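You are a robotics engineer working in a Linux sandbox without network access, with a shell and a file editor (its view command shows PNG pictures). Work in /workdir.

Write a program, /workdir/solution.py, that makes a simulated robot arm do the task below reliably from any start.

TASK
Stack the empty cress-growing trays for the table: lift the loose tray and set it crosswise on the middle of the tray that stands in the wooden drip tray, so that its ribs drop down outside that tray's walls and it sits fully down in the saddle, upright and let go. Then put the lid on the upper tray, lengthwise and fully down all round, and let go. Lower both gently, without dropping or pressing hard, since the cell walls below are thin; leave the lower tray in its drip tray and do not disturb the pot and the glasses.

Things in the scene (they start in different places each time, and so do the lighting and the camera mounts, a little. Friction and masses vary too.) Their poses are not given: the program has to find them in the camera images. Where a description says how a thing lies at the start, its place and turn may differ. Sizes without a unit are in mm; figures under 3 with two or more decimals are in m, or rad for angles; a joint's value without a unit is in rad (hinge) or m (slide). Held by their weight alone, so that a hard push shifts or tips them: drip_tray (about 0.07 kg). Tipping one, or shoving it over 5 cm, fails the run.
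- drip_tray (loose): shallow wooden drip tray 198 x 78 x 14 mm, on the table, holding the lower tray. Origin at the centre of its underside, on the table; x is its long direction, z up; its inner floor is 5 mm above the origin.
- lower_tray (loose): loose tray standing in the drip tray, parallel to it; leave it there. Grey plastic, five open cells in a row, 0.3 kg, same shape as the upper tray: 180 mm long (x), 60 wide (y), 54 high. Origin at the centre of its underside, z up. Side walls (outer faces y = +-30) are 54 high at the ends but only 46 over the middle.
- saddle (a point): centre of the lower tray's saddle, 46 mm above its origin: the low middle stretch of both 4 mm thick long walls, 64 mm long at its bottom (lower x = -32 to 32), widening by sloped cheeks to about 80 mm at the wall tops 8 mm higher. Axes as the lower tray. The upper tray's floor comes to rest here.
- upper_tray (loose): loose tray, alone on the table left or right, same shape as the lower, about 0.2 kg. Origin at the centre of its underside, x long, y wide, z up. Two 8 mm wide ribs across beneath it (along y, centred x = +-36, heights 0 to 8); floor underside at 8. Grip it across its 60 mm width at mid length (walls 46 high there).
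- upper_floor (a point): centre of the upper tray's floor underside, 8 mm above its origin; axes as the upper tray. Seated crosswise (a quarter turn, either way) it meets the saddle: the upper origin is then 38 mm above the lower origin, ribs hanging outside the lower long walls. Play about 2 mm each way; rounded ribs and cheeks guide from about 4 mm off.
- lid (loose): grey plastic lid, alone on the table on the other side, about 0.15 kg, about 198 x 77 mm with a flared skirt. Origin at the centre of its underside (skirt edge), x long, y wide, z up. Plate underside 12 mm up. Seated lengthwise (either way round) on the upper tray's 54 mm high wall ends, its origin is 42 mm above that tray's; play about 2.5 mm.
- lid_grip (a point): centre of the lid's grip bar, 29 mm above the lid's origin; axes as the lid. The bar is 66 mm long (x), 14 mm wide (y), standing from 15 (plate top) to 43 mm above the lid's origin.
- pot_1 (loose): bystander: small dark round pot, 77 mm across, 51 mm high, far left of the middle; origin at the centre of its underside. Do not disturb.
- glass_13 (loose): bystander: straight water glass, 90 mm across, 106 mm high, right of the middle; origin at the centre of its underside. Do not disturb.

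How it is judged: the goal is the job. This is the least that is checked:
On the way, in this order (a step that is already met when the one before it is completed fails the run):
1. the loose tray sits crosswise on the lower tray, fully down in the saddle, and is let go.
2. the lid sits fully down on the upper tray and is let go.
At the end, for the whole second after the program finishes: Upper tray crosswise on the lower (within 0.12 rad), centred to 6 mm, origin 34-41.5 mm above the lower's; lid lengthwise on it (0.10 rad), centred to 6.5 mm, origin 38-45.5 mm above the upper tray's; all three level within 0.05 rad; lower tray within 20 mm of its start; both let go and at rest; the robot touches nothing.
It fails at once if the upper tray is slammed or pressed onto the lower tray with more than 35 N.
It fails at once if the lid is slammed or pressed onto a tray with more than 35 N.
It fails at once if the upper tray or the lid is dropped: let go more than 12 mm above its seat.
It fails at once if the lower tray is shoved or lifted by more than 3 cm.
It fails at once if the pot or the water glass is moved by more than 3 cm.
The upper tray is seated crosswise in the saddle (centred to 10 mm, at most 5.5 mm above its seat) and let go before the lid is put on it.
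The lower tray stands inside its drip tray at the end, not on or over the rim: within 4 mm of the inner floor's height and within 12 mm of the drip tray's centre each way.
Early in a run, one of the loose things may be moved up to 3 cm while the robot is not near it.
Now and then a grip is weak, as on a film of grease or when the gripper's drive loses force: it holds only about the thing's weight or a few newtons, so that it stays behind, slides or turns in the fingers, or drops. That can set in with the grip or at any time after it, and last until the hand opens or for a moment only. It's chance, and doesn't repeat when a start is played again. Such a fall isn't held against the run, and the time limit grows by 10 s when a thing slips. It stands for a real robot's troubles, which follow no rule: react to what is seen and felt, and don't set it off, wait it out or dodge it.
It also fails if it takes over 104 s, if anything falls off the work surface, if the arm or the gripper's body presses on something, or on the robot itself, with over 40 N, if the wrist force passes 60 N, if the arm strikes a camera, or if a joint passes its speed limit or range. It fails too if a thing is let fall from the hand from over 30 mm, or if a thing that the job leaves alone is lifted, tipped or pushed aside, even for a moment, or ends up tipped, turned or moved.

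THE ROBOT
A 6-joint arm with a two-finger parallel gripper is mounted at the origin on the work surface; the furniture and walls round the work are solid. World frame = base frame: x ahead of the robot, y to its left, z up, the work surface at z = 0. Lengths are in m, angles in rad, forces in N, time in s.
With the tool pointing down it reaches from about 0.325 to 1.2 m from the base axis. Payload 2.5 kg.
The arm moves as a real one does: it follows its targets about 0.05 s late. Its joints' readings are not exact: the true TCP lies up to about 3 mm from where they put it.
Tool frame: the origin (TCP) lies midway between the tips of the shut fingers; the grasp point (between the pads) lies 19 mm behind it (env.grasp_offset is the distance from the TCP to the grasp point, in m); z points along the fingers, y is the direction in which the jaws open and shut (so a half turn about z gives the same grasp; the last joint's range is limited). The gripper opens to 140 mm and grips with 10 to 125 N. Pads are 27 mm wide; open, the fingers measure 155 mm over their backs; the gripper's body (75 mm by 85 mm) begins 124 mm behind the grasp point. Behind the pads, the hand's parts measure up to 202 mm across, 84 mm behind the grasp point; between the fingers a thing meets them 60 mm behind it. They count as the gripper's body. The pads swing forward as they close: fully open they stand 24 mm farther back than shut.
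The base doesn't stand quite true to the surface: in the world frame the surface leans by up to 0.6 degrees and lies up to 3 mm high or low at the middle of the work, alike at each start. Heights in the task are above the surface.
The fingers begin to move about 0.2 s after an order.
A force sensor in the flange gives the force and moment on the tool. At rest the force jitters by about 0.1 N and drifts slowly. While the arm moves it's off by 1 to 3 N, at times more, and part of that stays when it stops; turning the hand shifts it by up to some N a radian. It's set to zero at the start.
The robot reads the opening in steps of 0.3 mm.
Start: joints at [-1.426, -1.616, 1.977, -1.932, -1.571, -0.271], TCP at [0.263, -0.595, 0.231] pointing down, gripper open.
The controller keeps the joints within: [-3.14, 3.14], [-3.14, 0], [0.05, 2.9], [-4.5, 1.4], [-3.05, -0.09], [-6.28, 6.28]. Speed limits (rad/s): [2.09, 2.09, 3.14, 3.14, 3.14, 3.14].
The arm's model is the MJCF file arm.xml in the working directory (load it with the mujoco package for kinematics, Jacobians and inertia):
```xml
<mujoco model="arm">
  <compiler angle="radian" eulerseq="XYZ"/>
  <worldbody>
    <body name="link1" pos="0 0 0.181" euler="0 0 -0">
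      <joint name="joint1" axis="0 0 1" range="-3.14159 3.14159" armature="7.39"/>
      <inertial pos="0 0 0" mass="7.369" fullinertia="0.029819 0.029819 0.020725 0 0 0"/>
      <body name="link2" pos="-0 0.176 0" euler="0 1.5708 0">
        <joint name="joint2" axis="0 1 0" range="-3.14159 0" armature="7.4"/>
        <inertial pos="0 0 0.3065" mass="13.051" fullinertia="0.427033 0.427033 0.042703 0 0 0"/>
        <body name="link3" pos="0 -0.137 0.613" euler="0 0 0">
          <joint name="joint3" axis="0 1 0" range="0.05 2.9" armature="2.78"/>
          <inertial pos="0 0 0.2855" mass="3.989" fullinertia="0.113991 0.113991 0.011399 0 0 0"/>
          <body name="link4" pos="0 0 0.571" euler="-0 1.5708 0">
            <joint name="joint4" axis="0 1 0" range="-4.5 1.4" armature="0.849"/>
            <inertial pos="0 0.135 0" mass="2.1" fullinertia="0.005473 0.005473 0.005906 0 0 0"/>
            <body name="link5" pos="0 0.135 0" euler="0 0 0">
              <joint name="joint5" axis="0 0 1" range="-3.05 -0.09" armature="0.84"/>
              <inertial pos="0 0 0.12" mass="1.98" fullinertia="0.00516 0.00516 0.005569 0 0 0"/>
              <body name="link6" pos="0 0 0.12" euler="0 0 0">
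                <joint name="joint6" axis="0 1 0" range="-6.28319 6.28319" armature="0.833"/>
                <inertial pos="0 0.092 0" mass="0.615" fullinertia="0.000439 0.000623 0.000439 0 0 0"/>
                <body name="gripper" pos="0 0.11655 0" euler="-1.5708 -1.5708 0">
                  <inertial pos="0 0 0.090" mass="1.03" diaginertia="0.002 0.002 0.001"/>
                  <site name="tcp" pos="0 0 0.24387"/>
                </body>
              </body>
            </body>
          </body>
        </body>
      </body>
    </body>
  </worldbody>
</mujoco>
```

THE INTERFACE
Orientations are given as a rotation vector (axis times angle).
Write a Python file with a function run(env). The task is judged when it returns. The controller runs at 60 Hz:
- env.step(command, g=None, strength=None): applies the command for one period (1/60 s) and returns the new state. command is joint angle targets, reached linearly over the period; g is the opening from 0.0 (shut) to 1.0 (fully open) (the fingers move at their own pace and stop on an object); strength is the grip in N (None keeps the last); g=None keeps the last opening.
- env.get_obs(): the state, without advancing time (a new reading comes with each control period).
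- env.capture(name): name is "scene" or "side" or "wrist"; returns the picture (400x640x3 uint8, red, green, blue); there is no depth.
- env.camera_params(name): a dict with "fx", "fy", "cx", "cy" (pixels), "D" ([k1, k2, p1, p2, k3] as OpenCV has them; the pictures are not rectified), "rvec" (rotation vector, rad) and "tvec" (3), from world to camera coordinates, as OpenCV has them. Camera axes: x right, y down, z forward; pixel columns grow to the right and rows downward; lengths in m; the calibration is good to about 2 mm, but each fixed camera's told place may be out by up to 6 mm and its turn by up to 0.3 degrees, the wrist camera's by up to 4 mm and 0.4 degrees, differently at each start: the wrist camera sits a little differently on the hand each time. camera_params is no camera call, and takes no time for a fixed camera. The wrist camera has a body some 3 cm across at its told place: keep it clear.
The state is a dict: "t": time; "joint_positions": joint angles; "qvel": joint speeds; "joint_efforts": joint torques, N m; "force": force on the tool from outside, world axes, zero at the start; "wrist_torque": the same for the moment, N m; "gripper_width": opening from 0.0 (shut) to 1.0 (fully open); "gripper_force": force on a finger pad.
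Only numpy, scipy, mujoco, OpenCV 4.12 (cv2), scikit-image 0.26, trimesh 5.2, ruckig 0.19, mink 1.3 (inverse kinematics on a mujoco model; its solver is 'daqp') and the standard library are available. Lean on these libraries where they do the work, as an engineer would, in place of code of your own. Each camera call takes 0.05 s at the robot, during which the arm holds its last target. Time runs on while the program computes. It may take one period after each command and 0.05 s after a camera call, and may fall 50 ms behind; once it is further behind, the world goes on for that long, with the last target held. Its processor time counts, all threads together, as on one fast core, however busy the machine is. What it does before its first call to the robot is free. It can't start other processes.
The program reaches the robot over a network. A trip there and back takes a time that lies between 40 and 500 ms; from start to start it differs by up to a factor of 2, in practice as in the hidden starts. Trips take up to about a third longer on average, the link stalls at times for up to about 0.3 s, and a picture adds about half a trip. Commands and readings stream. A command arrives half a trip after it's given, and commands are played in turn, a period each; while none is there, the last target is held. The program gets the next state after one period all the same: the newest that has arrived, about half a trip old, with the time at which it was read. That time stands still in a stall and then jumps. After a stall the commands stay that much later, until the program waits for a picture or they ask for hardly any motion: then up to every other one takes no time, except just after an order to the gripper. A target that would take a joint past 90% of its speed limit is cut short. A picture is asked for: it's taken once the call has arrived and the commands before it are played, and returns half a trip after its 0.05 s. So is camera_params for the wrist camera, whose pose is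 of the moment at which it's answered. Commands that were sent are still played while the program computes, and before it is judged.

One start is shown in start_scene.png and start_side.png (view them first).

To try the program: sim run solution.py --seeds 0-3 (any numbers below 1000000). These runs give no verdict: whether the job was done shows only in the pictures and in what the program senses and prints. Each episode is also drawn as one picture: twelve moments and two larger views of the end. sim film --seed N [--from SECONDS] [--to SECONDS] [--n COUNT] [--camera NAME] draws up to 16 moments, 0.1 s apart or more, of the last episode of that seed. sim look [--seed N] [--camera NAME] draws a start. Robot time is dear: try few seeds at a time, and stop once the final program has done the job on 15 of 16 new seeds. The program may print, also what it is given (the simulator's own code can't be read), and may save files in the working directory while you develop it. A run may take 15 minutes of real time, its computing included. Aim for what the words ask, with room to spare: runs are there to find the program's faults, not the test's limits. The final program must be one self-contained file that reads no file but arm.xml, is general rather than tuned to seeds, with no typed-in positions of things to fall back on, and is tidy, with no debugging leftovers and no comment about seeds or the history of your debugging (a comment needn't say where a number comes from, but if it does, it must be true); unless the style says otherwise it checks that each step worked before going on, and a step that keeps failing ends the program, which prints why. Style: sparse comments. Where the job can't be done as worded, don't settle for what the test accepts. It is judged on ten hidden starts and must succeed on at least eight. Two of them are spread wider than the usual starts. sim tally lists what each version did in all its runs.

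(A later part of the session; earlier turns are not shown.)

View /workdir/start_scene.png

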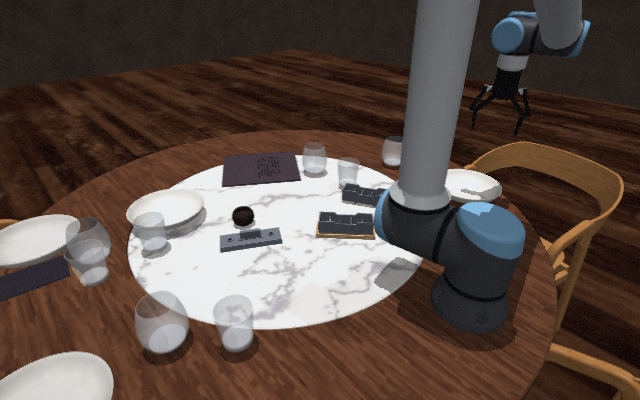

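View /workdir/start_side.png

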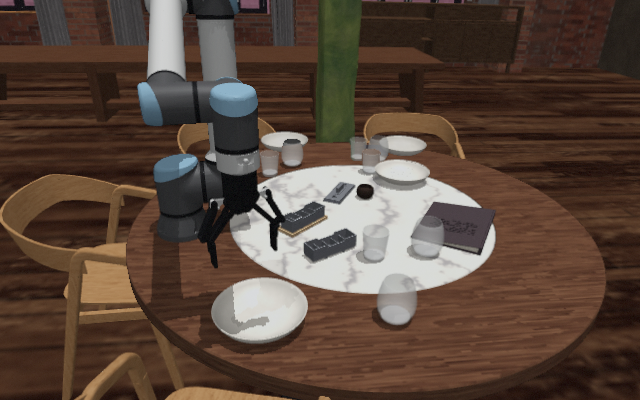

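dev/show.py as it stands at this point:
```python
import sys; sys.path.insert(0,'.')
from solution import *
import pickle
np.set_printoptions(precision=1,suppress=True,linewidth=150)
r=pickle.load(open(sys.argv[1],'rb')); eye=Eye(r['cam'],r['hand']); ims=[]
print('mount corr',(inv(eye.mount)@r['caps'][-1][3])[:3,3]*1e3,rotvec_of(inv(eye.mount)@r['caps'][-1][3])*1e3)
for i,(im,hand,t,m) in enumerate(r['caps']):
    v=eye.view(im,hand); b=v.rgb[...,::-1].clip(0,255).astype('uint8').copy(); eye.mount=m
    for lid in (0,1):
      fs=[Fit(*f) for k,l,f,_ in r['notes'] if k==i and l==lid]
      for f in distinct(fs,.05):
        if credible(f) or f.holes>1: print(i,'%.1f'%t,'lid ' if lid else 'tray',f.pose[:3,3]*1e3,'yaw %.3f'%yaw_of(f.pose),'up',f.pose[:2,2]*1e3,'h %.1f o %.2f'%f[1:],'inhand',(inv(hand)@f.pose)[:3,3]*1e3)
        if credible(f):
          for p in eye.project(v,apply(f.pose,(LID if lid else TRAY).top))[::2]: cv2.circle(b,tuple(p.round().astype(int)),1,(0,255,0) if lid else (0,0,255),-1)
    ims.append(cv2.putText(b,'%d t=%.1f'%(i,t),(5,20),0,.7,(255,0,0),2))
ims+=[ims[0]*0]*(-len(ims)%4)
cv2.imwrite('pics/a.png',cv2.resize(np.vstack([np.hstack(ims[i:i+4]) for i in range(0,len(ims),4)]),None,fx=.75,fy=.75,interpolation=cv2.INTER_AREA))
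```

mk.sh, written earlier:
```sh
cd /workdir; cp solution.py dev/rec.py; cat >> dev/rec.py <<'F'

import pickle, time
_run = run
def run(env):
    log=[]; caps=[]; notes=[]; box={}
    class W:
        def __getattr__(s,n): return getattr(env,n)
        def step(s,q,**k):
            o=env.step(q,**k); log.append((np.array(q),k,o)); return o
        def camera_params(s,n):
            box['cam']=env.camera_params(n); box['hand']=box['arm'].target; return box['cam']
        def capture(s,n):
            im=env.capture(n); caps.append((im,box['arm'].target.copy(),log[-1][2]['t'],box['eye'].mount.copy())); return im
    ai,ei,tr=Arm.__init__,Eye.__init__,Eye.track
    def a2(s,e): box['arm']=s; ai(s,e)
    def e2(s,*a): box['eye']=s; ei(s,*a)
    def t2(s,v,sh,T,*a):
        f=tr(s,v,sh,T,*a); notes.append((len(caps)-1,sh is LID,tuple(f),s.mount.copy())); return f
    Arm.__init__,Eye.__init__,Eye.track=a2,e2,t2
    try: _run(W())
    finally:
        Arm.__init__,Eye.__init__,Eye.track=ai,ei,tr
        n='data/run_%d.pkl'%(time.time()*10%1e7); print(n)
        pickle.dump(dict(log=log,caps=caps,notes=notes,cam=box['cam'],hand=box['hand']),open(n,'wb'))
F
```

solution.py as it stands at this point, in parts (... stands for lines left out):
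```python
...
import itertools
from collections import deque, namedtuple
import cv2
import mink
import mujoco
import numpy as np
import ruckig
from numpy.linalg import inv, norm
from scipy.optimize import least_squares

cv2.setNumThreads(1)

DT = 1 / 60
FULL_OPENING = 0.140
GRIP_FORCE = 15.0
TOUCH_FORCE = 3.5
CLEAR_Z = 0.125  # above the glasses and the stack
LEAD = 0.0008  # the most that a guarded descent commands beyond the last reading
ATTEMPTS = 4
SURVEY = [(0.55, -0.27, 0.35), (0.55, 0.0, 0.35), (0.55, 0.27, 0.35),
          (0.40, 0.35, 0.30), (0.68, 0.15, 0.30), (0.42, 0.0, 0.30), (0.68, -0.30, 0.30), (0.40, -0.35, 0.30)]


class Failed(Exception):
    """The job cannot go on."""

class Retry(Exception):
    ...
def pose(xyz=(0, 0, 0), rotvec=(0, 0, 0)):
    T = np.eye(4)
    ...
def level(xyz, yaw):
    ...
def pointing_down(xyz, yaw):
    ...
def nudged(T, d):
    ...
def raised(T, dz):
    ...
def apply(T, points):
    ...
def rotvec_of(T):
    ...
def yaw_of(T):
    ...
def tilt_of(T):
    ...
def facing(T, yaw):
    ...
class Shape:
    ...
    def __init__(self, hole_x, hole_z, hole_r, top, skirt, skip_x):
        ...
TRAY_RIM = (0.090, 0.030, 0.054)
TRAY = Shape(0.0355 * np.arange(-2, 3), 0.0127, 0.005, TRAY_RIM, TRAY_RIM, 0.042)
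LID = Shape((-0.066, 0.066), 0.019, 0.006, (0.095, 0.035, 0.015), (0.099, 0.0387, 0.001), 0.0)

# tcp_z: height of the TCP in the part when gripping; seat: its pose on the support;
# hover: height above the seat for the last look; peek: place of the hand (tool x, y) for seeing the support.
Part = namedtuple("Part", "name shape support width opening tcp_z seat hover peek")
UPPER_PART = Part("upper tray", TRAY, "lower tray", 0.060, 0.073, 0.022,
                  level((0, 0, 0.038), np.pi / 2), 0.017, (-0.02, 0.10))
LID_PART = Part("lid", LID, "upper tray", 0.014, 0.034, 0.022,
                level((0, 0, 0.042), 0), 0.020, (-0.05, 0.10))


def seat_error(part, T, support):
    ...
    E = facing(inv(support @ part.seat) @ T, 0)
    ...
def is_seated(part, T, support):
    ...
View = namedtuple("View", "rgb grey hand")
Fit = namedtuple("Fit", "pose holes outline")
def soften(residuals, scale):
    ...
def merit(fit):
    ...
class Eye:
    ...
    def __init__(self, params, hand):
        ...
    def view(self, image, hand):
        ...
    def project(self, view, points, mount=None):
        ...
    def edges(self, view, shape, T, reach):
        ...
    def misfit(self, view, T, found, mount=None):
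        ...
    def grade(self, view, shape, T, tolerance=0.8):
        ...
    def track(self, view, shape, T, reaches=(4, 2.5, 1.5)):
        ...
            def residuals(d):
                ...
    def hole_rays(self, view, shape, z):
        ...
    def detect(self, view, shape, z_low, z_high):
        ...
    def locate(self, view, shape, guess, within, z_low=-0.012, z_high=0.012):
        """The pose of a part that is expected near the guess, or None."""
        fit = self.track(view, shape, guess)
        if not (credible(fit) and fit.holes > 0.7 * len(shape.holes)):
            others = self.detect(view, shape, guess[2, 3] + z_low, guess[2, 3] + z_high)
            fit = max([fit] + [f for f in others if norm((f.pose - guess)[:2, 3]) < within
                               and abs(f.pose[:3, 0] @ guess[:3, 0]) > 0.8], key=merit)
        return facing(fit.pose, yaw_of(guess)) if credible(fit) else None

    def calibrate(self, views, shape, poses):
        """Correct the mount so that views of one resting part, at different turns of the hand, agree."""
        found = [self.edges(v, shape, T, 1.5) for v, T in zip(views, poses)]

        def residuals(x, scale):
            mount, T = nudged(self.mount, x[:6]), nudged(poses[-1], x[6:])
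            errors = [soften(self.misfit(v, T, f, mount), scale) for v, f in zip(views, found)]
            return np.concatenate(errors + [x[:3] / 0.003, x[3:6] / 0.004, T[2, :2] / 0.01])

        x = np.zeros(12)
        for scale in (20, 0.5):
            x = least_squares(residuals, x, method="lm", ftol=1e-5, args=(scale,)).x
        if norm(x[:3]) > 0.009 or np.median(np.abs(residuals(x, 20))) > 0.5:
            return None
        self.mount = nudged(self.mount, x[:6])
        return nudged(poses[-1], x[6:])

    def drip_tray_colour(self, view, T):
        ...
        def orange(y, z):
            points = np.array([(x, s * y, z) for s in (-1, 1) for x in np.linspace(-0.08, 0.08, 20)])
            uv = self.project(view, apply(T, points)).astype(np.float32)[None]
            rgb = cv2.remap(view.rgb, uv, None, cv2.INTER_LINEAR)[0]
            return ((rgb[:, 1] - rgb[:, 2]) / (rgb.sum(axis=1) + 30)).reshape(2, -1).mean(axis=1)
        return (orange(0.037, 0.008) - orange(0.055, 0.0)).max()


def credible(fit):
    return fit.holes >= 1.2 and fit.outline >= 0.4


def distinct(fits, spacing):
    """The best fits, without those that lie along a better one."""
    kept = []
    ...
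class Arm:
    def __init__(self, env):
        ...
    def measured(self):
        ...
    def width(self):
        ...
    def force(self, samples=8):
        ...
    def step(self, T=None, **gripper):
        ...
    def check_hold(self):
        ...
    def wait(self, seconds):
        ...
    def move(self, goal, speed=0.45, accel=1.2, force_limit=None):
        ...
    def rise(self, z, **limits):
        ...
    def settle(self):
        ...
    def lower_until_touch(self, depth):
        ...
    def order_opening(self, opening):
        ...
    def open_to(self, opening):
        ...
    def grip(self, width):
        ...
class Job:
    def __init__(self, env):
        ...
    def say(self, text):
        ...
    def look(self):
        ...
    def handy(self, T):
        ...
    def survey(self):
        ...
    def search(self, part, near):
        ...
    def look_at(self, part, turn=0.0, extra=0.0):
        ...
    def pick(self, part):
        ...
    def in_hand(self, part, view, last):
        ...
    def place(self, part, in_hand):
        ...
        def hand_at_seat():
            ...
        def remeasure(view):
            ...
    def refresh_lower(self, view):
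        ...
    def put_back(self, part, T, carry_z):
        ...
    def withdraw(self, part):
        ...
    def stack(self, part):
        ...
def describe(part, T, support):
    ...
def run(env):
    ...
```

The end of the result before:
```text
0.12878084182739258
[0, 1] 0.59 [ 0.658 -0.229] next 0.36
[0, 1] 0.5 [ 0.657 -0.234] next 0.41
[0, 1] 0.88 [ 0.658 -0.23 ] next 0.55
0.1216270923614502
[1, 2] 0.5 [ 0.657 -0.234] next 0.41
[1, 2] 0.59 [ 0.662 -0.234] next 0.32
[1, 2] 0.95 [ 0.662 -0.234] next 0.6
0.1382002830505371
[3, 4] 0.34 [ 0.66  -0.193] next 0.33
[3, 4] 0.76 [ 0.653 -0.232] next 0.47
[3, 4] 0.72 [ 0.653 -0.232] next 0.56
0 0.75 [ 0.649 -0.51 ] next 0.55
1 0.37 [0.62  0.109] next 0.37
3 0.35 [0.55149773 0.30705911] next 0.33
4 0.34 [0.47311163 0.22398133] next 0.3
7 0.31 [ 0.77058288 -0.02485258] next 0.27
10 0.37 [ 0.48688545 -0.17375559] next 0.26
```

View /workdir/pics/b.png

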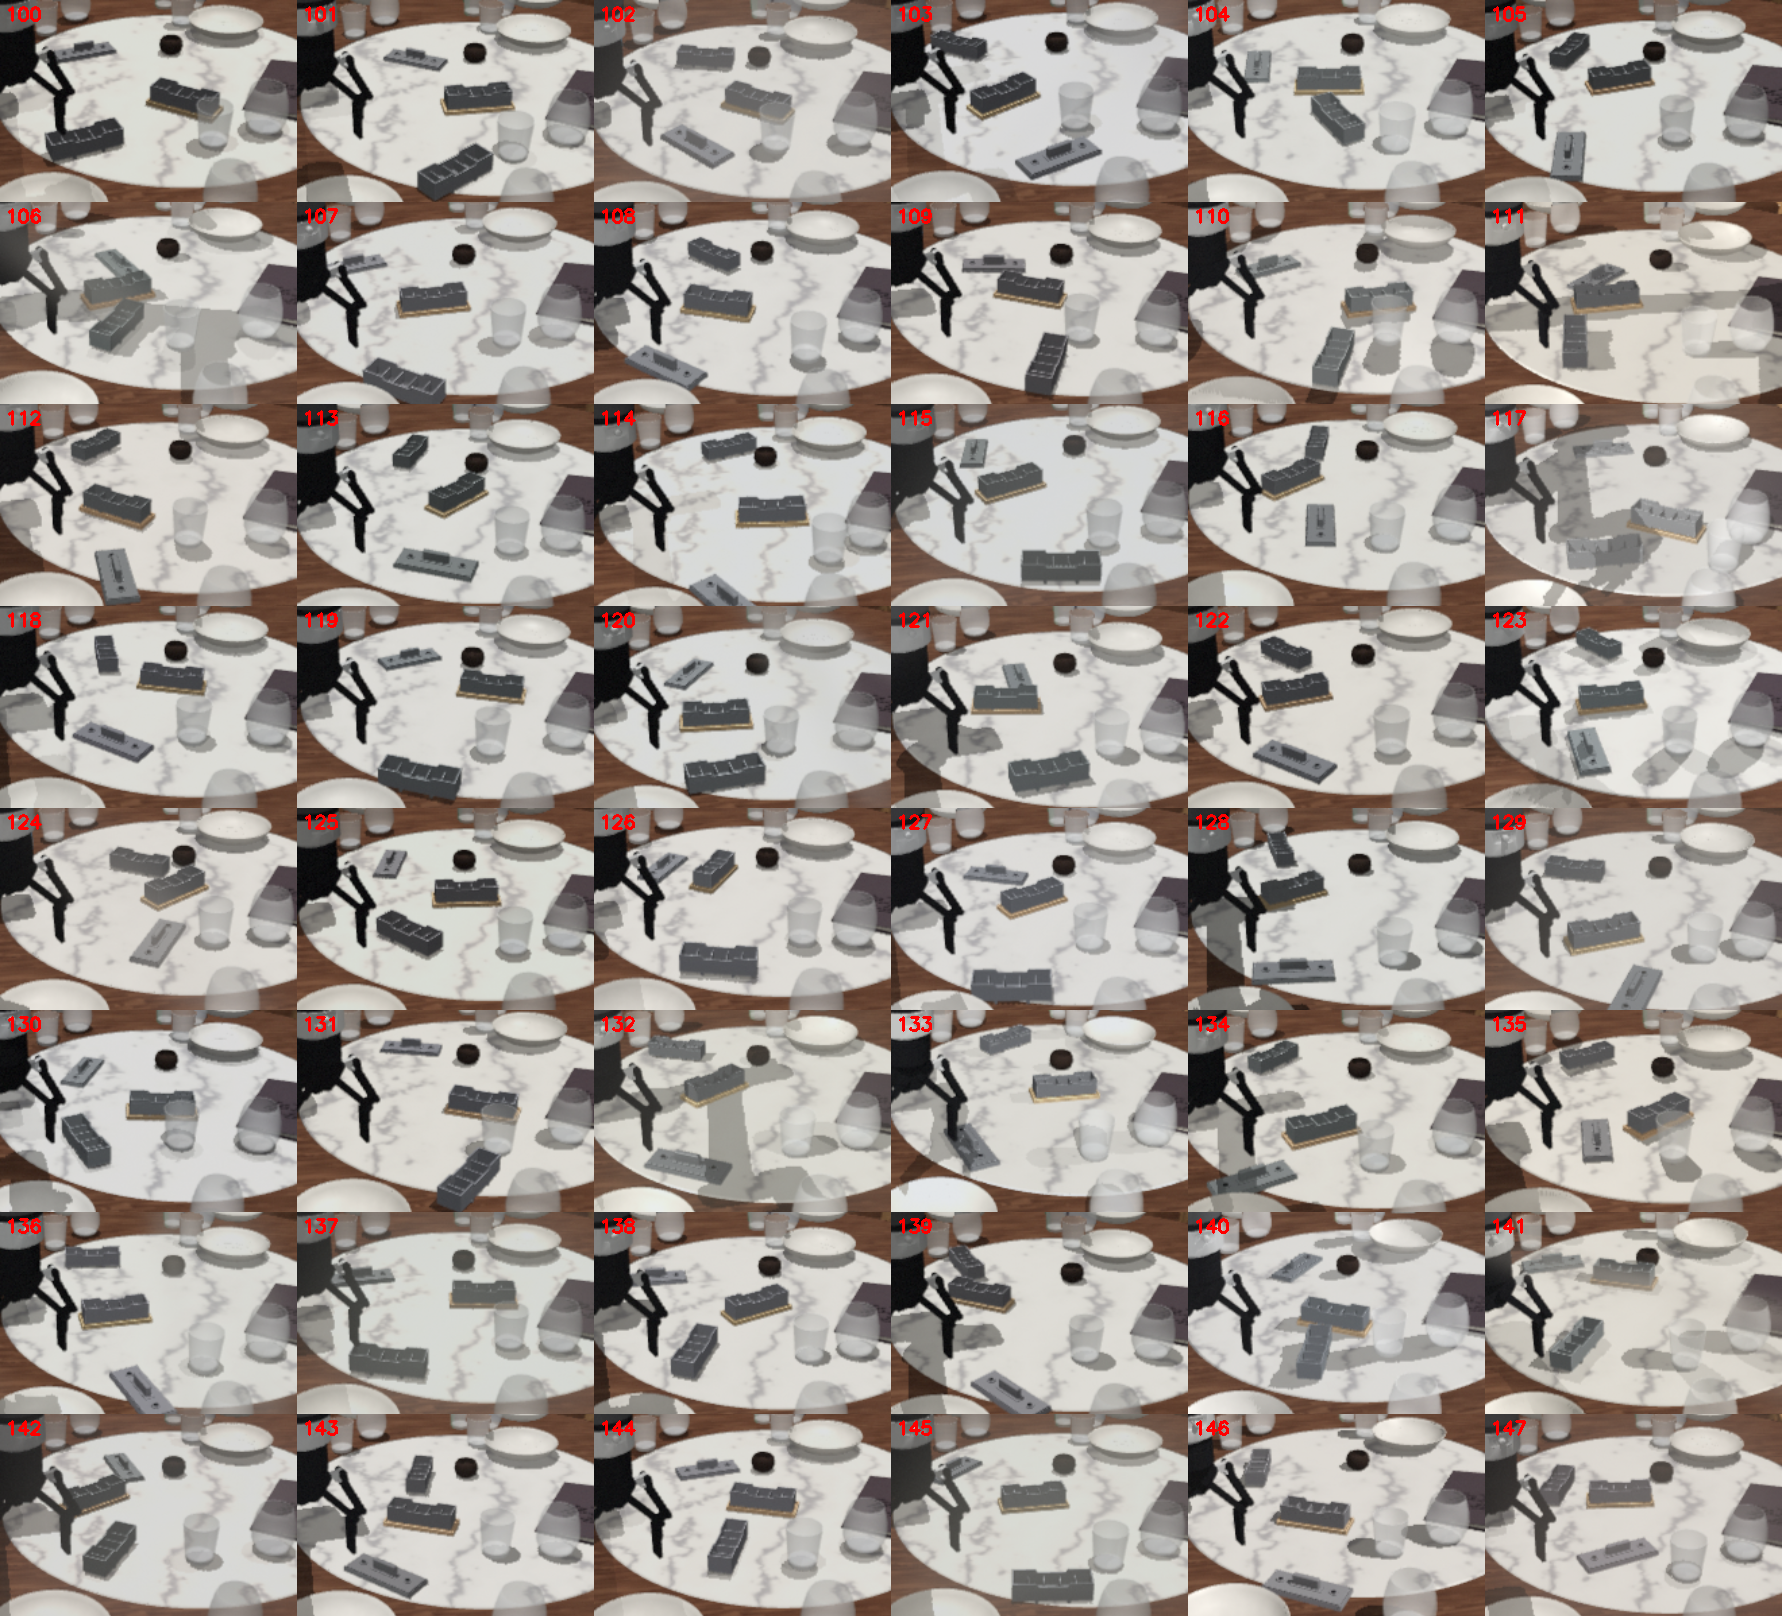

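```bash
cd /workdir; python - <<'E'
from solution import *
import pickle,glob
r=pickle.load(open(glob.glob('data/run*')[0],'rb')); eye=Eye(r['cam'],r['hand'])
v=eye.view(*r['caps'][0][:2]); b=cv2.resize(v.rgb[...,::-1].clip(0,255).astype('uint8'),None,fx=5,fy=5,interpolation=cv2.INTER_CUBIC)
cam=v.hand@eye.mount; d=cam[:3,:3]@inv(eye.K)@[385/.75,66/.75,1]; p=cam[:3,3]-d*cam[2,3]/d[2]; print(p)
for z in np.arange(0,.17,.02):
    u=eye.project(v,np.array([[p[0],p[1],z]]))[0]*5; cv2.circle(b,tuple(u.astype(int)),3,(0,0,255),-1); cv2.putText(b,'%d'%(z*1e3),tuple(u.astype(int)+[-15,25]),0,.5,(255,0,0))
cv2.imwrite('pics/b.png',b[100:750,2350:3200])
E
```

View /workdir/pics/b.png

```text
[ 0.65549267 -0.53412556  0.        ]
```

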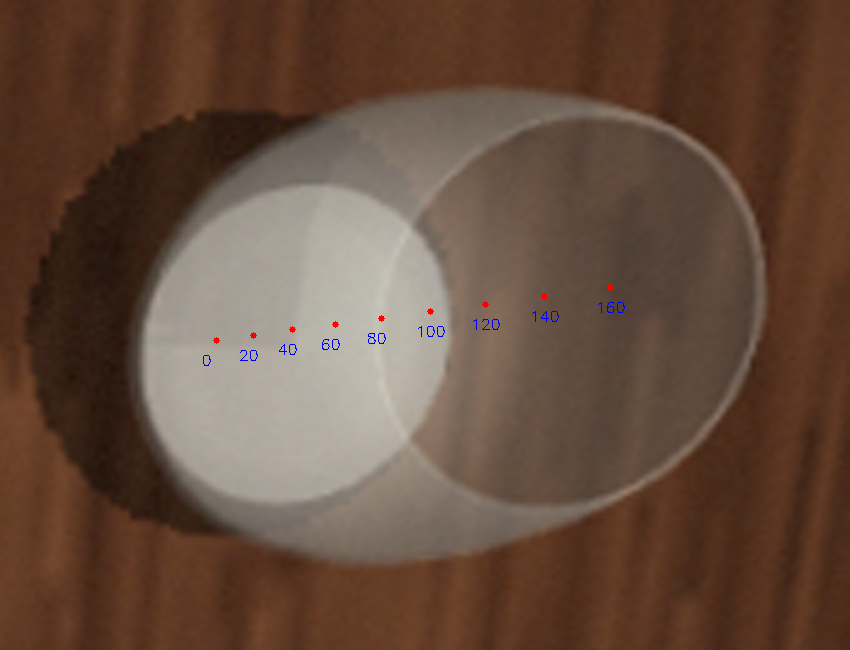

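```bash
cd /workdir; python - <<'E'
s=open('solution.py').read()
s=s.replace("CLEAR_Z = 0.125","CLEAR_Z = 0.14").replace("0.060, 0.073,","0.060, 0.072,")
s=s.replace("[(0.55, -0.27, 0.35), (0.55, 0.0, 0.35), (0.55, 0.27, 0.35),","[(0.56, -0.29, 0.38), (0.61, 0.0, 0.38), (0.54, 0.29, 0.38),")
a=s.index("        fit = self.track(view, shape, guess)\n"); b=s.index("    def calibrate")
s=s[:a]+'''        fits = self.detect(view, shape, guess[2, 3] + z_low, guess[2, 3] + z_high)
        fits = [f for f in fits + [self.track(view, shape, guess)] if credible(f, 0.3)
                and norm((f.pose - guess)[:2, 3]) < within and abs(f.pose[:3, 0] @ guess[:3, 0]) > 0.8]
        return facing(max(fits, key=merit).pose, yaw_of(guess)) if fits else None

'''+s[b:]
s=s.replace('''def credible(fit):
    return fit.holes >= 1.2 and fit.outline >= 0.4''','''def credible(fit, outline=0.35):
    return fit.holes >= 1.2 and fit.outline >= outline''')
open('solution.py','w').write(s)
E
sh dev/mk.sh; for s in 117 127 131 128 106 ; do sim run dev/rec.py --seeds $s; done
```

```text
seed 117: ran (54.77 s, 1.27 s of it while the program computed)
  peaks (forces smoothed over 0.04 s; joint_speed as a share of its limit): {'wrist_N': 10.33, 'joint_speed': 0.65}
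  printed:
     27.2 s  upper tray touched down: 0.1 mm aside, +0.5 mm high, turn 0.000, tilt 0.002
     29.9 s  upper tray seated and let go: 0.1 mm aside, +0.1 mm high, turn 0.000, tilt 0.012
     50.5 s  lid touched down: 0.1 mm aside, -0.1 mm high, turn 0.001, tilt 0.004
     53.3 s  lid seated and let go: 0.2 mm aside, -0.1 mm high, turn 0.001, tilt 0.009
     53.3 s  done
    data/run_2186402.pkl
seed 117 drawn, picture: /workdir/pics/film_4_117.png
1 run
seed 127: ran (54.47 s, 1.64 s of it while the program computed)
  peaks (forces smoothed over 0.04 s; joint_speed as a share of its limit): {'wrist_N': 10.26, 'joint_speed': 0.57}
  printed:
     28.1 s  upper tray touched down: 0.1 mm aside, +0.4 mm high, turn 0.000, tilt 0.001
     30.8 s  upper tray seated and let go: 0.2 mm aside, -0.1 mm high, turn 0.001, tilt 0.012
     50.2 s  lid touched down: 0.1 mm aside, -0.6 mm high, turn 0.001, tilt 0.002
     53.0 s  lid seated and let go: 0.3 mm aside, -0.6 mm high, turn 0.001, tilt 0.008
     53.0 s  done
    data/run_2187812.pkl
seed 127 drawn, picture: /workdir/pics/film_5_127.png
1 run
seed 131: ran (53.68 s, 1.36 s of it while the program computed)
  peaks (forces smoothed over 0.04 s; joint_speed as a share of its limit): {'wrist_N': 10.15, 'joint_speed': 0.68}
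  printed:
     27.4 s  upper tray touched down: 0.0 mm aside, +0.4 mm high, turn 0.000, tilt 0.001
     30.0 s  upper tray seated and let go: 0.1 mm aside, +0.1 mm high, turn 0.000, tilt 0.005
     49.6 s  lid touched down: 0.1 mm aside, -0.3 mm high, turn 0.000, tilt 0.006
     52.2 s  lid seated and let go: 0.2 mm aside, +0.0 mm high, turn 0.000, tilt 0.009
     52.2 s  done
    data/run_2189163.pkl
seed 131 drawn, picture: /workdir/pics/film_6_131.png
1 run
seed 128: ran (52.01 s, 1.29 s of it while the program computed)
  peaks (forces smoothed over 0.04 s; joint_speed as a share of its limit): {'wrist_N': 10.89, 'joint_speed': 0.73}
  printed:
     25.9 s  upper tray touched down: 0.1 mm aside, +0.4 mm high, turn 0.000, tilt 0.004
     28.5 s  upper tray seated and let go: 0.4 mm aside, -0.2 mm high, turn 0.000, tilt 0.017
     47.8 s  lid touched down: 0.1 mm aside, -0.2 mm high, turn 0.000, tilt 0.002
     50.5 s  lid seated and let go: 0.3 mm aside, -0.1 mm high, turn 0.001, tilt 0.009
     50.5 s  done
    data/run_2190187.pkl
seed 128 drawn, picture: /workdir/pics/film_7_128.png
1 run
seed 106: ran (60.48 s, 2.03 s of it while the program computed)
  peaks (forces smoothed over 0.04 s; joint_speed as a share of its limit): {'wrist_N': 42.73, 'joint_speed': 0.47}
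  printed:
     15.3 s  upper tray: the hand met something
     35.7 s  upper tray touched down: 0.1 mm aside, +0.2 mm high, turn 0.000, tilt 0.002
     38.4 s  upper tray seated and let go: 0.2 mm aside, +0.3 mm high, turn 0.002, tilt 0.007
     56.2 s  lid touched down: 0.1 mm aside, -0.7 mm high, turn 0.000, tilt 0.005
     58.9 s  lid seated and let go: 0.3 mm aside, -0.4 mm high, turn 0.001, tilt 0.004
     58.9 s  done
    data/run_2191521.pkl
seed 106 drawn, picture: /workdir/pics/film_8_106.png
1 run
```

```bash
cd /workdir; python dev/show.py data/run_2191521.pkl | grep -v 'o 0.[012]' | head -40; python - <<'E'
import pickle,numpy as np
from dev.explore import fk
np.set_printoptions(precision=1,suppress=True)
r=pickle.load(open('data/run_2191521.pkl','rb'))
for q,k,o in r['log'][::3]:
    if 13<o['t']<16: print('%.2f'%o['t'],fk(q)[0]*1e3,fk(o['joint_positions'])[0]*1e3,o['force'],o['wrist_torque'],round(o['gripper_width']*140,1))
E
```

View /workdir/pics/a.png

```text
mount corr [-0.1 -0.  -0. ] [-0.2  0.8  0.2]
0 1.9 tray [ 491.5 -194.1    4.4] yaw -2.193 up [-8.   1.2] h 4.9 o 0.96 inhand [-68.5 -95.9 375.6]
0 1.9 tray [515.6  -6.2   9.4] yaw -2.868 up [3.5 3.6] h 5.0 o 0.90 inhand [ -44.4 -283.8  370.6]
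1 3.7 tray [512.9  -6.    8.3] yaw -2.874 up [-5.7 -0.2] h 5.0 o 0.94 inhand [-97.1   6.  371.7]
1 3.7 tray [ 490.2 -191.7    8.9] yaw 0.947 up [  0.7 -12.9] h 2.7 o 0.58 inhand [-119.8  191.7  371.1]
1 3.7 tray [444.1 -24.7   7.3] yaw -2.876 up [-1.5 -5.4] h 3.1 o 0.38 inhand [-165.9   24.7  372.7]
1 3.7 lid  [540.5 193.3   6. ] yaw -1.240 up [-0.3  5.1] h 2.0 o 0.87 inhand [ -69.5 -193.3  374. ]
2 5.6 tray [509.9  -7.4   6.1] yaw -2.872 up [-3.4 -8.3] h 4.9 o 1.00 inhand [-30.1 297.4 373.9]
2 5.6 lid  [542.9 168.7   3.7] yaw 1.902 up [2.2 3.2] h 2.0 o 0.89 inhand [  2.9 121.3 376.3]
3 7.9 tray [ 490.8 -195.6    3.8] yaw 0.948 up [-5.4 -0.7] h 5.0 o 0.94 inhand [  0.4   1.6 206.2]
3 7.9 tray [515.1  -8.2   9.7] yaw 0.267 up [-10.8   0.1] h 4.0 o 0.94 inhand [ -89.2 -164.8  200.3]
3 7.9 tray [ 449.2 -253.2    3. ] yaw -2.195 up [-2.1 -5. ] h 3.0 o 0.54 inhand [  0.2  72.7 207. ]
4 10.0 tray [ 490.4 -195.7    3.6] yaw -2.194 up [0.7 0.7] h 4.9 o 0.94 inhand [ -0.3  -0.3 136.4]
4 10.0 tray [ 449.  -253.5    4.1] yaw -2.193 up [-4.5  8.3] h 3.2 o 0.40 inhand [-71.4  -0.3 135.9]
5 14.4 tray [ 490.8 -196.1    9.4] yaw -2.195 up [ 2.8 -0.9] h 4.7 o 0.65 inhand [-0.2  0.4 26.5]
6 18.2 tray [ 491.9 -196.8    4. ] yaw -2.194 up [ 0.2 -2. ] h 5.0 o 0.98 inhand [  0.1   0.3 216. ]
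6 18.2 tray [514.7  -7.9   8.9] yaw 0.269 up [-9.4  4.1] h 3.0 o 0.50 inhand [166.8 -91.3 211.1]
6 18.2 tray [ 450.5 -256.4   -5.3] yaw -2.177 up [ 1.7 -7.2] h 2.4 o 0.65 inhand [-72.5   1.4 225.3]
6 18.2 tray [ 533.2 -139.3    2.1] yaw 0.947 up [4.  0.8] h 3.0 o 0.33 inhand [ 70.9   0.4 217.9]
7 19.5 tray [ 492.2 -197.1    3.8] yaw -2.195 up [3.  2.5] h 4.8 o 1.00 inhand [ -0.1   0.4 136.2]
7 19.5 tray [ 450.7 -254.6    4.9] yaw -2.195 up [13.   3.5] h 3.1 o 0.42 inhand [-71.1   0.3 135.1]
8 23.8 tray [ 492.6 -197.5   13.7] yaw -2.196 up [1.5 2.1] h 4.6 o 0.62 inhand [-0.1  0.5 22.1]
9 26.7 tray [419.4 -53.3 139.8] yaw -1.302 up [-6.1  6.5] h 4.6 o 0.54 inhand [-0.1  0.5 22.2]
9 26.7 tray [513.5  -8.7   8.7] yaw 0.268 up [ 0.7 -1.4] h 3.8 o 0.58 inhand [ 17.7 103.1 153.3]
10 29.7 tray [513.5  -8.8  63.9] yaw 1.839 up [ 5.6 -8.1] h 4.6 o 0.60 inhand [-0.1  0.5 22. ]
10 29.7 tray [513.4  -7.9   8.5] yaw -2.872 up [-1.3 -4.9] h 2.2 o 0.75 inhand [ 0.2  0.9 77.4]
11 35.4 tray [513.3  -8.2  46.7] yaw -1.301 up [-1.3 -2.6] h 4.6 o 0.56 inhand [-0.2  0.5 22.2]
12 38.1 tray [513.   -8.2  46.7] yaw 1.842 up [-2.  2.] h 5.0 o 1.00 inhand [ 0.1 -0.3 93.3]
12 38.1 tray [513.   -7.9   8.4] yaw -2.872 up [ 2.  -3.3] h 2.9 o 1.00 inhand [  0.3  -0.2 131.6]
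13 39.6 lid  [544.1 167.8   4. ] yaw -1.241 up [-3.   2.6] h 2.0 o 0.96 inhand [ -1.2   0.8 136. ]
14 44.2 lid  [544.5 168.   13.7] yaw -1.243 up [ 2.  -3.1] h 2.0 o 0.64 inhand [-0.   0.4 22.3]
15 47.2 tray [513.2  -7.5  46.8] yaw 1.842 up [-4.2  0.6] h 5.0 o 0.81 inhand [ 50.6 -99.6 115.2]
15 47.2 tray [532.2 -76.   48.2] yaw -1.297 up [20.5 23.4] h 3.0 o 0.38 inhand [-20.4 -99.7 113.8]
15 47.2 lid  [623.2 -29.5 139.4] yaw -1.301 up [2.8 0.4] h 2.0 o 0.71 inhand [-0.1  0.4 22.6]
16 49.7 lid  [513.   -7.5 108.6] yaw 1.842 up [0.3 4.4] h 2.0 o 0.62 inhand [-0.1  0.3 22.8]
17 55.9 lid  [513.   -7.5  88.1] yaw 1.843 up [0.  3.3] h 2.0 o 0.67 inhand [-0.1  0.2 23. ]
18 58.6 lid  [512.8  -7.4  88.5] yaw -1.298 up [-0.8 -0.9] h 2.0 o 0.92 inhand [ 0.2 -0.1 89.7]
13.03 [ 490.6 -195.8   25.9] [ 490.5 -195.8   28.3] [-1.  -3.8  0.6] [-0.1  0.  -0. ] 72.1
13.08 [ 490.6 -195.8   25.9] [ 490.5 -195.7   26.9] [-1.4 -3.4  0. ] [-0.1  0.  -0. ] 72.1
13.12 [ 490.6 -195.8   25.9] [ 490.5 -195.7   26.2] [-1.3 -3.   0.1] [-0.1  0.  -0. ] 72.1
13.18 [ 490.6 -195.8   25.9] [ 490.5 -195.7   25.8] [-1.1 -3.3  0.7] [-0.1  0.   0. ] 72.1
13.23 [ 490.6 -195.8   25.9] [ 490.5 -195.7   25.8] [-1.1 -3.4  0.9] [-0.1  0.   0. ] 72.1
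13.28 [ 490.6 -195.8   25.9] [ 490.5 -195.7   25.8] [-1.2 -3.2  0.9] [-0.1  0.   0. ] 72.1
13.33 [ 490.6 -195.8   25.9] [ 490.5 -195.8   25.9] [-1.2 -3.4  0.5] [-0.1  0.   0. ] 72.1
13.39 [ 490.6 -195.8   25.9] [ 490.6 -195.8   25.9] [-1.3 -3.4  0.9] [-0.1  0.   0. ] 64.0
13.43 [ 490.6 -195.8   25.9] [ 490.6 -195.8   26. ] [-1.2 -3.1  2.7] [-0.  0. -0.] 59.3
13.48 [ 490.6 -195.8   25.9] [ 490.7 -195.8   26. ] [-1.  -3.3  1.6] [-0.1 -0.1  0. ] 59.3
13.54 [ 490.6 -195.8   25.9] [ 490.7 -195.9   26. ] [-0.9 -3.6  2. ] [-0.1 -0.1 -0. ] 59.3
13.57 [ 490.6 -195.8   25.9] [ 490.6 -195.8   26. ] [-1.2 -3.3  2. ] [-0.1 -0.1 -0. ] 59.3
13.63 [ 490.6 -195.8   25.9] [ 490.7 -195.9   26. ] [-1.1 -3.4  1.5] [-0.2 -0.1 -0. ] 59.3
13.68 [ 490.6 -195.8   26.2] [ 490.7 -195.9   26. ] [-0.9 -3.6  1.5] [-0.2 -0.1  0. ] 59.3
13.74 [ 490.6 -195.8   26.9] [ 490.7 -195.9   26. ] [-1.1 -3.6  1.7] [-0.2 -0.1  0. ] 59.3
13.78 [ 490.6 -195.8   28.2] [ 490.7 -195.9   26. ] [-1.1 -3.5  1.7] [-0.2 -0.1  0. ] 59.3
13.83 [ 490.6 -195.8   30.1] [ 490.6 -195.9   26. ] [-0.7 -3.6  0.2] [-0.2 -0.1  0. ] 59.3
13.88 [ 490.6 -195.8   32. ] [ 490.5 -195.7   26.2] [-1.2 -3.7 -1.3] [-0.1 -0.  -0. ] 59.3
13.93 [ 490.6 -195.8   33.8] [ 490.5 -195.7   26.8] [-1.1 -3.  -1. ] [-0.1 -0.  -0. ] 59.3
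13.97 [ 490.6 -195.8   35.1] [ 490.4 -195.6   28. ] [-1.6 -3.4 -1.2] [-0.1 -0.  -0. ] 59.3
14.03 [ 490.6 -195.8   35.7] [ 490.4 -195.6   29.8] [-1.6 -3.5 -1.1] [-0.1  0.  -0. ] 59.3
14.08 [ 490.6 -195.8   35.9] [ 490.4 -195.7   32.1] [-1.7 -3.5 -1.5] [-0.  0.  0.] 59.3
14.13 [ 490.6 -195.8   35.9] [ 490.5 -195.7   33.8] [-1.1 -3.6 -1.8] [-0.  0. -0.] 59.3
14.18 [ 490.6 -195.8   35.9] [ 490.5 -195.7   35. ] [-1.8 -3.3 -1.5] [-0.  0. -0.] 59.3
14.23 [ 490.6 -195.8   35.9] [ 490.5 -195.8   35.7] [-2.  -4.2 -2. ] [-0.  0. -0.] 59.3
14.28 [ 490.6 -195.8   35.9] [ 490.5 -195.8   35.9] [-1.7 -3.8 -1.9] [-0.  0. -0.] 59.3
14.33 [ 490.6 -195.8   35.9] [ 490.5 -195.7   35.9] [-1.8 -3.7 -2.1] [-0.  0. -0.] 59.3
14.62 [ 490.6 -195.8   35.9] [ 490.5 -195.7   35.8] [-1.9 -3.4 -1.9] [-0.  0. -0.] 59.3
14.74 [ 490.6 -195.8   35.7] [ 490.5 -195.7   35.8] [-2.  -3.5 -2.1] [-0.1  0.  -0. ] 59.3
14.81 [ 490.6 -195.8   34.8] [ 490.4 -195.7   35.8] [-1.8 -3.6 -2.1] [-0.1  0.  -0. ] 59.3
14.86 [ 490.6 -195.8   33.8] [ 490.5 -195.7   35.8] [-1.9 -3.7 -1.9] [-0.  0. -0.] 59.3
14.90 [ 490.6 -195.8   32.8] [ 490.5 -195.7   35.7] [-2.  -3.8 -1.3] [-0.1  0.  -0. ] 59.3
14.95 [ 490.6 -195.8   31.8] [ 490.5 -195.7   35.2] [-1.8 -3.3 -1.7] [-0.  0. -0.] 59.3
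15.00 [ 490.6 -195.8   30.8] [ 490.5 -195.7   34.4] [-2.3 -3.6 -1.6] [-0.  0. -0.] 59.3
15.04 [ 490.6 -195.8   29.8] [ 490.5 -195.7   33.6] [-1.4 -3.6 -2. ] [-0.  0. -0.] 59.3
15.10 [ 490.6 -195.8   28.8] [ 490.5 -195.7   32.4] [-1.8 -3.6 -1.7] [-0.1  0.  -0. ] 59.3
15.15 [ 490.6 -195.8   27.8] [ 490.4 -195.7   31.4] [-2.  -3.3 -1.2] [-0.1  0.   0. ] 59.3
15.20 [ 490.6 -195.8   26.8] [ 490.4 -195.7   30.4] [-2.9 -2.3  5.8] [ 0.1  0.3 -0. ] 59.3
15.23 [ 490.6 -195.8   26. ] [ 490.8 -195.9   30.1] [-8.6  2.8 31.5] [ 2.2  2.7 -0. ] 59.3
15.30 [ 490.6 -195.8   25.9] [ 491.6 -196.7   29.8] [-10.   4.  41.] [ 2.6  3.3 -0. ] 59.3
15.35 [ 490.6 -195.8   25.9] [ 491.8 -196.9   29.1] [-11.    4.4  40.7] [ 2.7  3.7 -0. ] 59.3
15.39 [ 490.6 -195.8   25.9] [ 491.8 -196.9   28.3] [-11.3   4.   40.3] [ 2.6  3.7 -0. ] 59.3
15.46 [ 490.6 -195.8   25.9] [ 491.8 -196.9   27.6] [-11.5   3.8  41. ] [ 2.6  3.7 -0. ] 59.3
15.50 [ 490.6 -195.8   25.9] [ 491.8 -196.8   27.5] [-12.2   4.3  41.5] [ 2.7  3.9 -0. ] 59.3
15.55 [ 490.6 -195.8   25.9] [ 491.8 -196.9   27.5] [-11.5   4.   40. ] [ 2.6  3.7 -0. ] 59.3
15.58 [ 490.6 -195.8   25.9] [ 491.8 -196.9   27.5] [-11.4   3.7  39.4] [ 2.6  3.6 -0. ] 59.3
15.65 [ 490.6 -195.8   25.9] [ 491.8 -196.8   27.6] [ 2.3 -6.3  4.9] [-0.8 -1.  -0. ] 60.0
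15.71 [ 490.6 -195.8   25.9] [ 491.  -196.1   26.5] [-2.  -3.3 -0.1] [-0.   0.1 -0. ] 71.1
15.75 [ 490.6 -195.8   26. ] [ 490.7 -195.9   26.2] [-2.1 -3.1  0.3] [-0.   0.1 -0. ] 71.8
15.80 [ 490.6 -195.8   26.9] [ 490.6 -195.8   26. ] [-1.6 -3.3  0.3] [-0.  0. -0.] 72.1
15.85 [ 490.6 -195.8   29.1] [ 490.6 -195.8   26. ] [-1.7 -3.4  0.4] [-0.1  0.  -0. ] 72.1
15.90 [ 490.6 -195.8   33. ] [ 490.5 -195.8   25.9] [-1.7 -3.6  0.3] [-0.1  0.   0. ] 72.1
15.95 [ 490.6 -195.8   38.7] [ 490.5 -195.7   26.2] [-1.6 -3.5 -0.3] [-0.1  0.   0. ] 72.1
```

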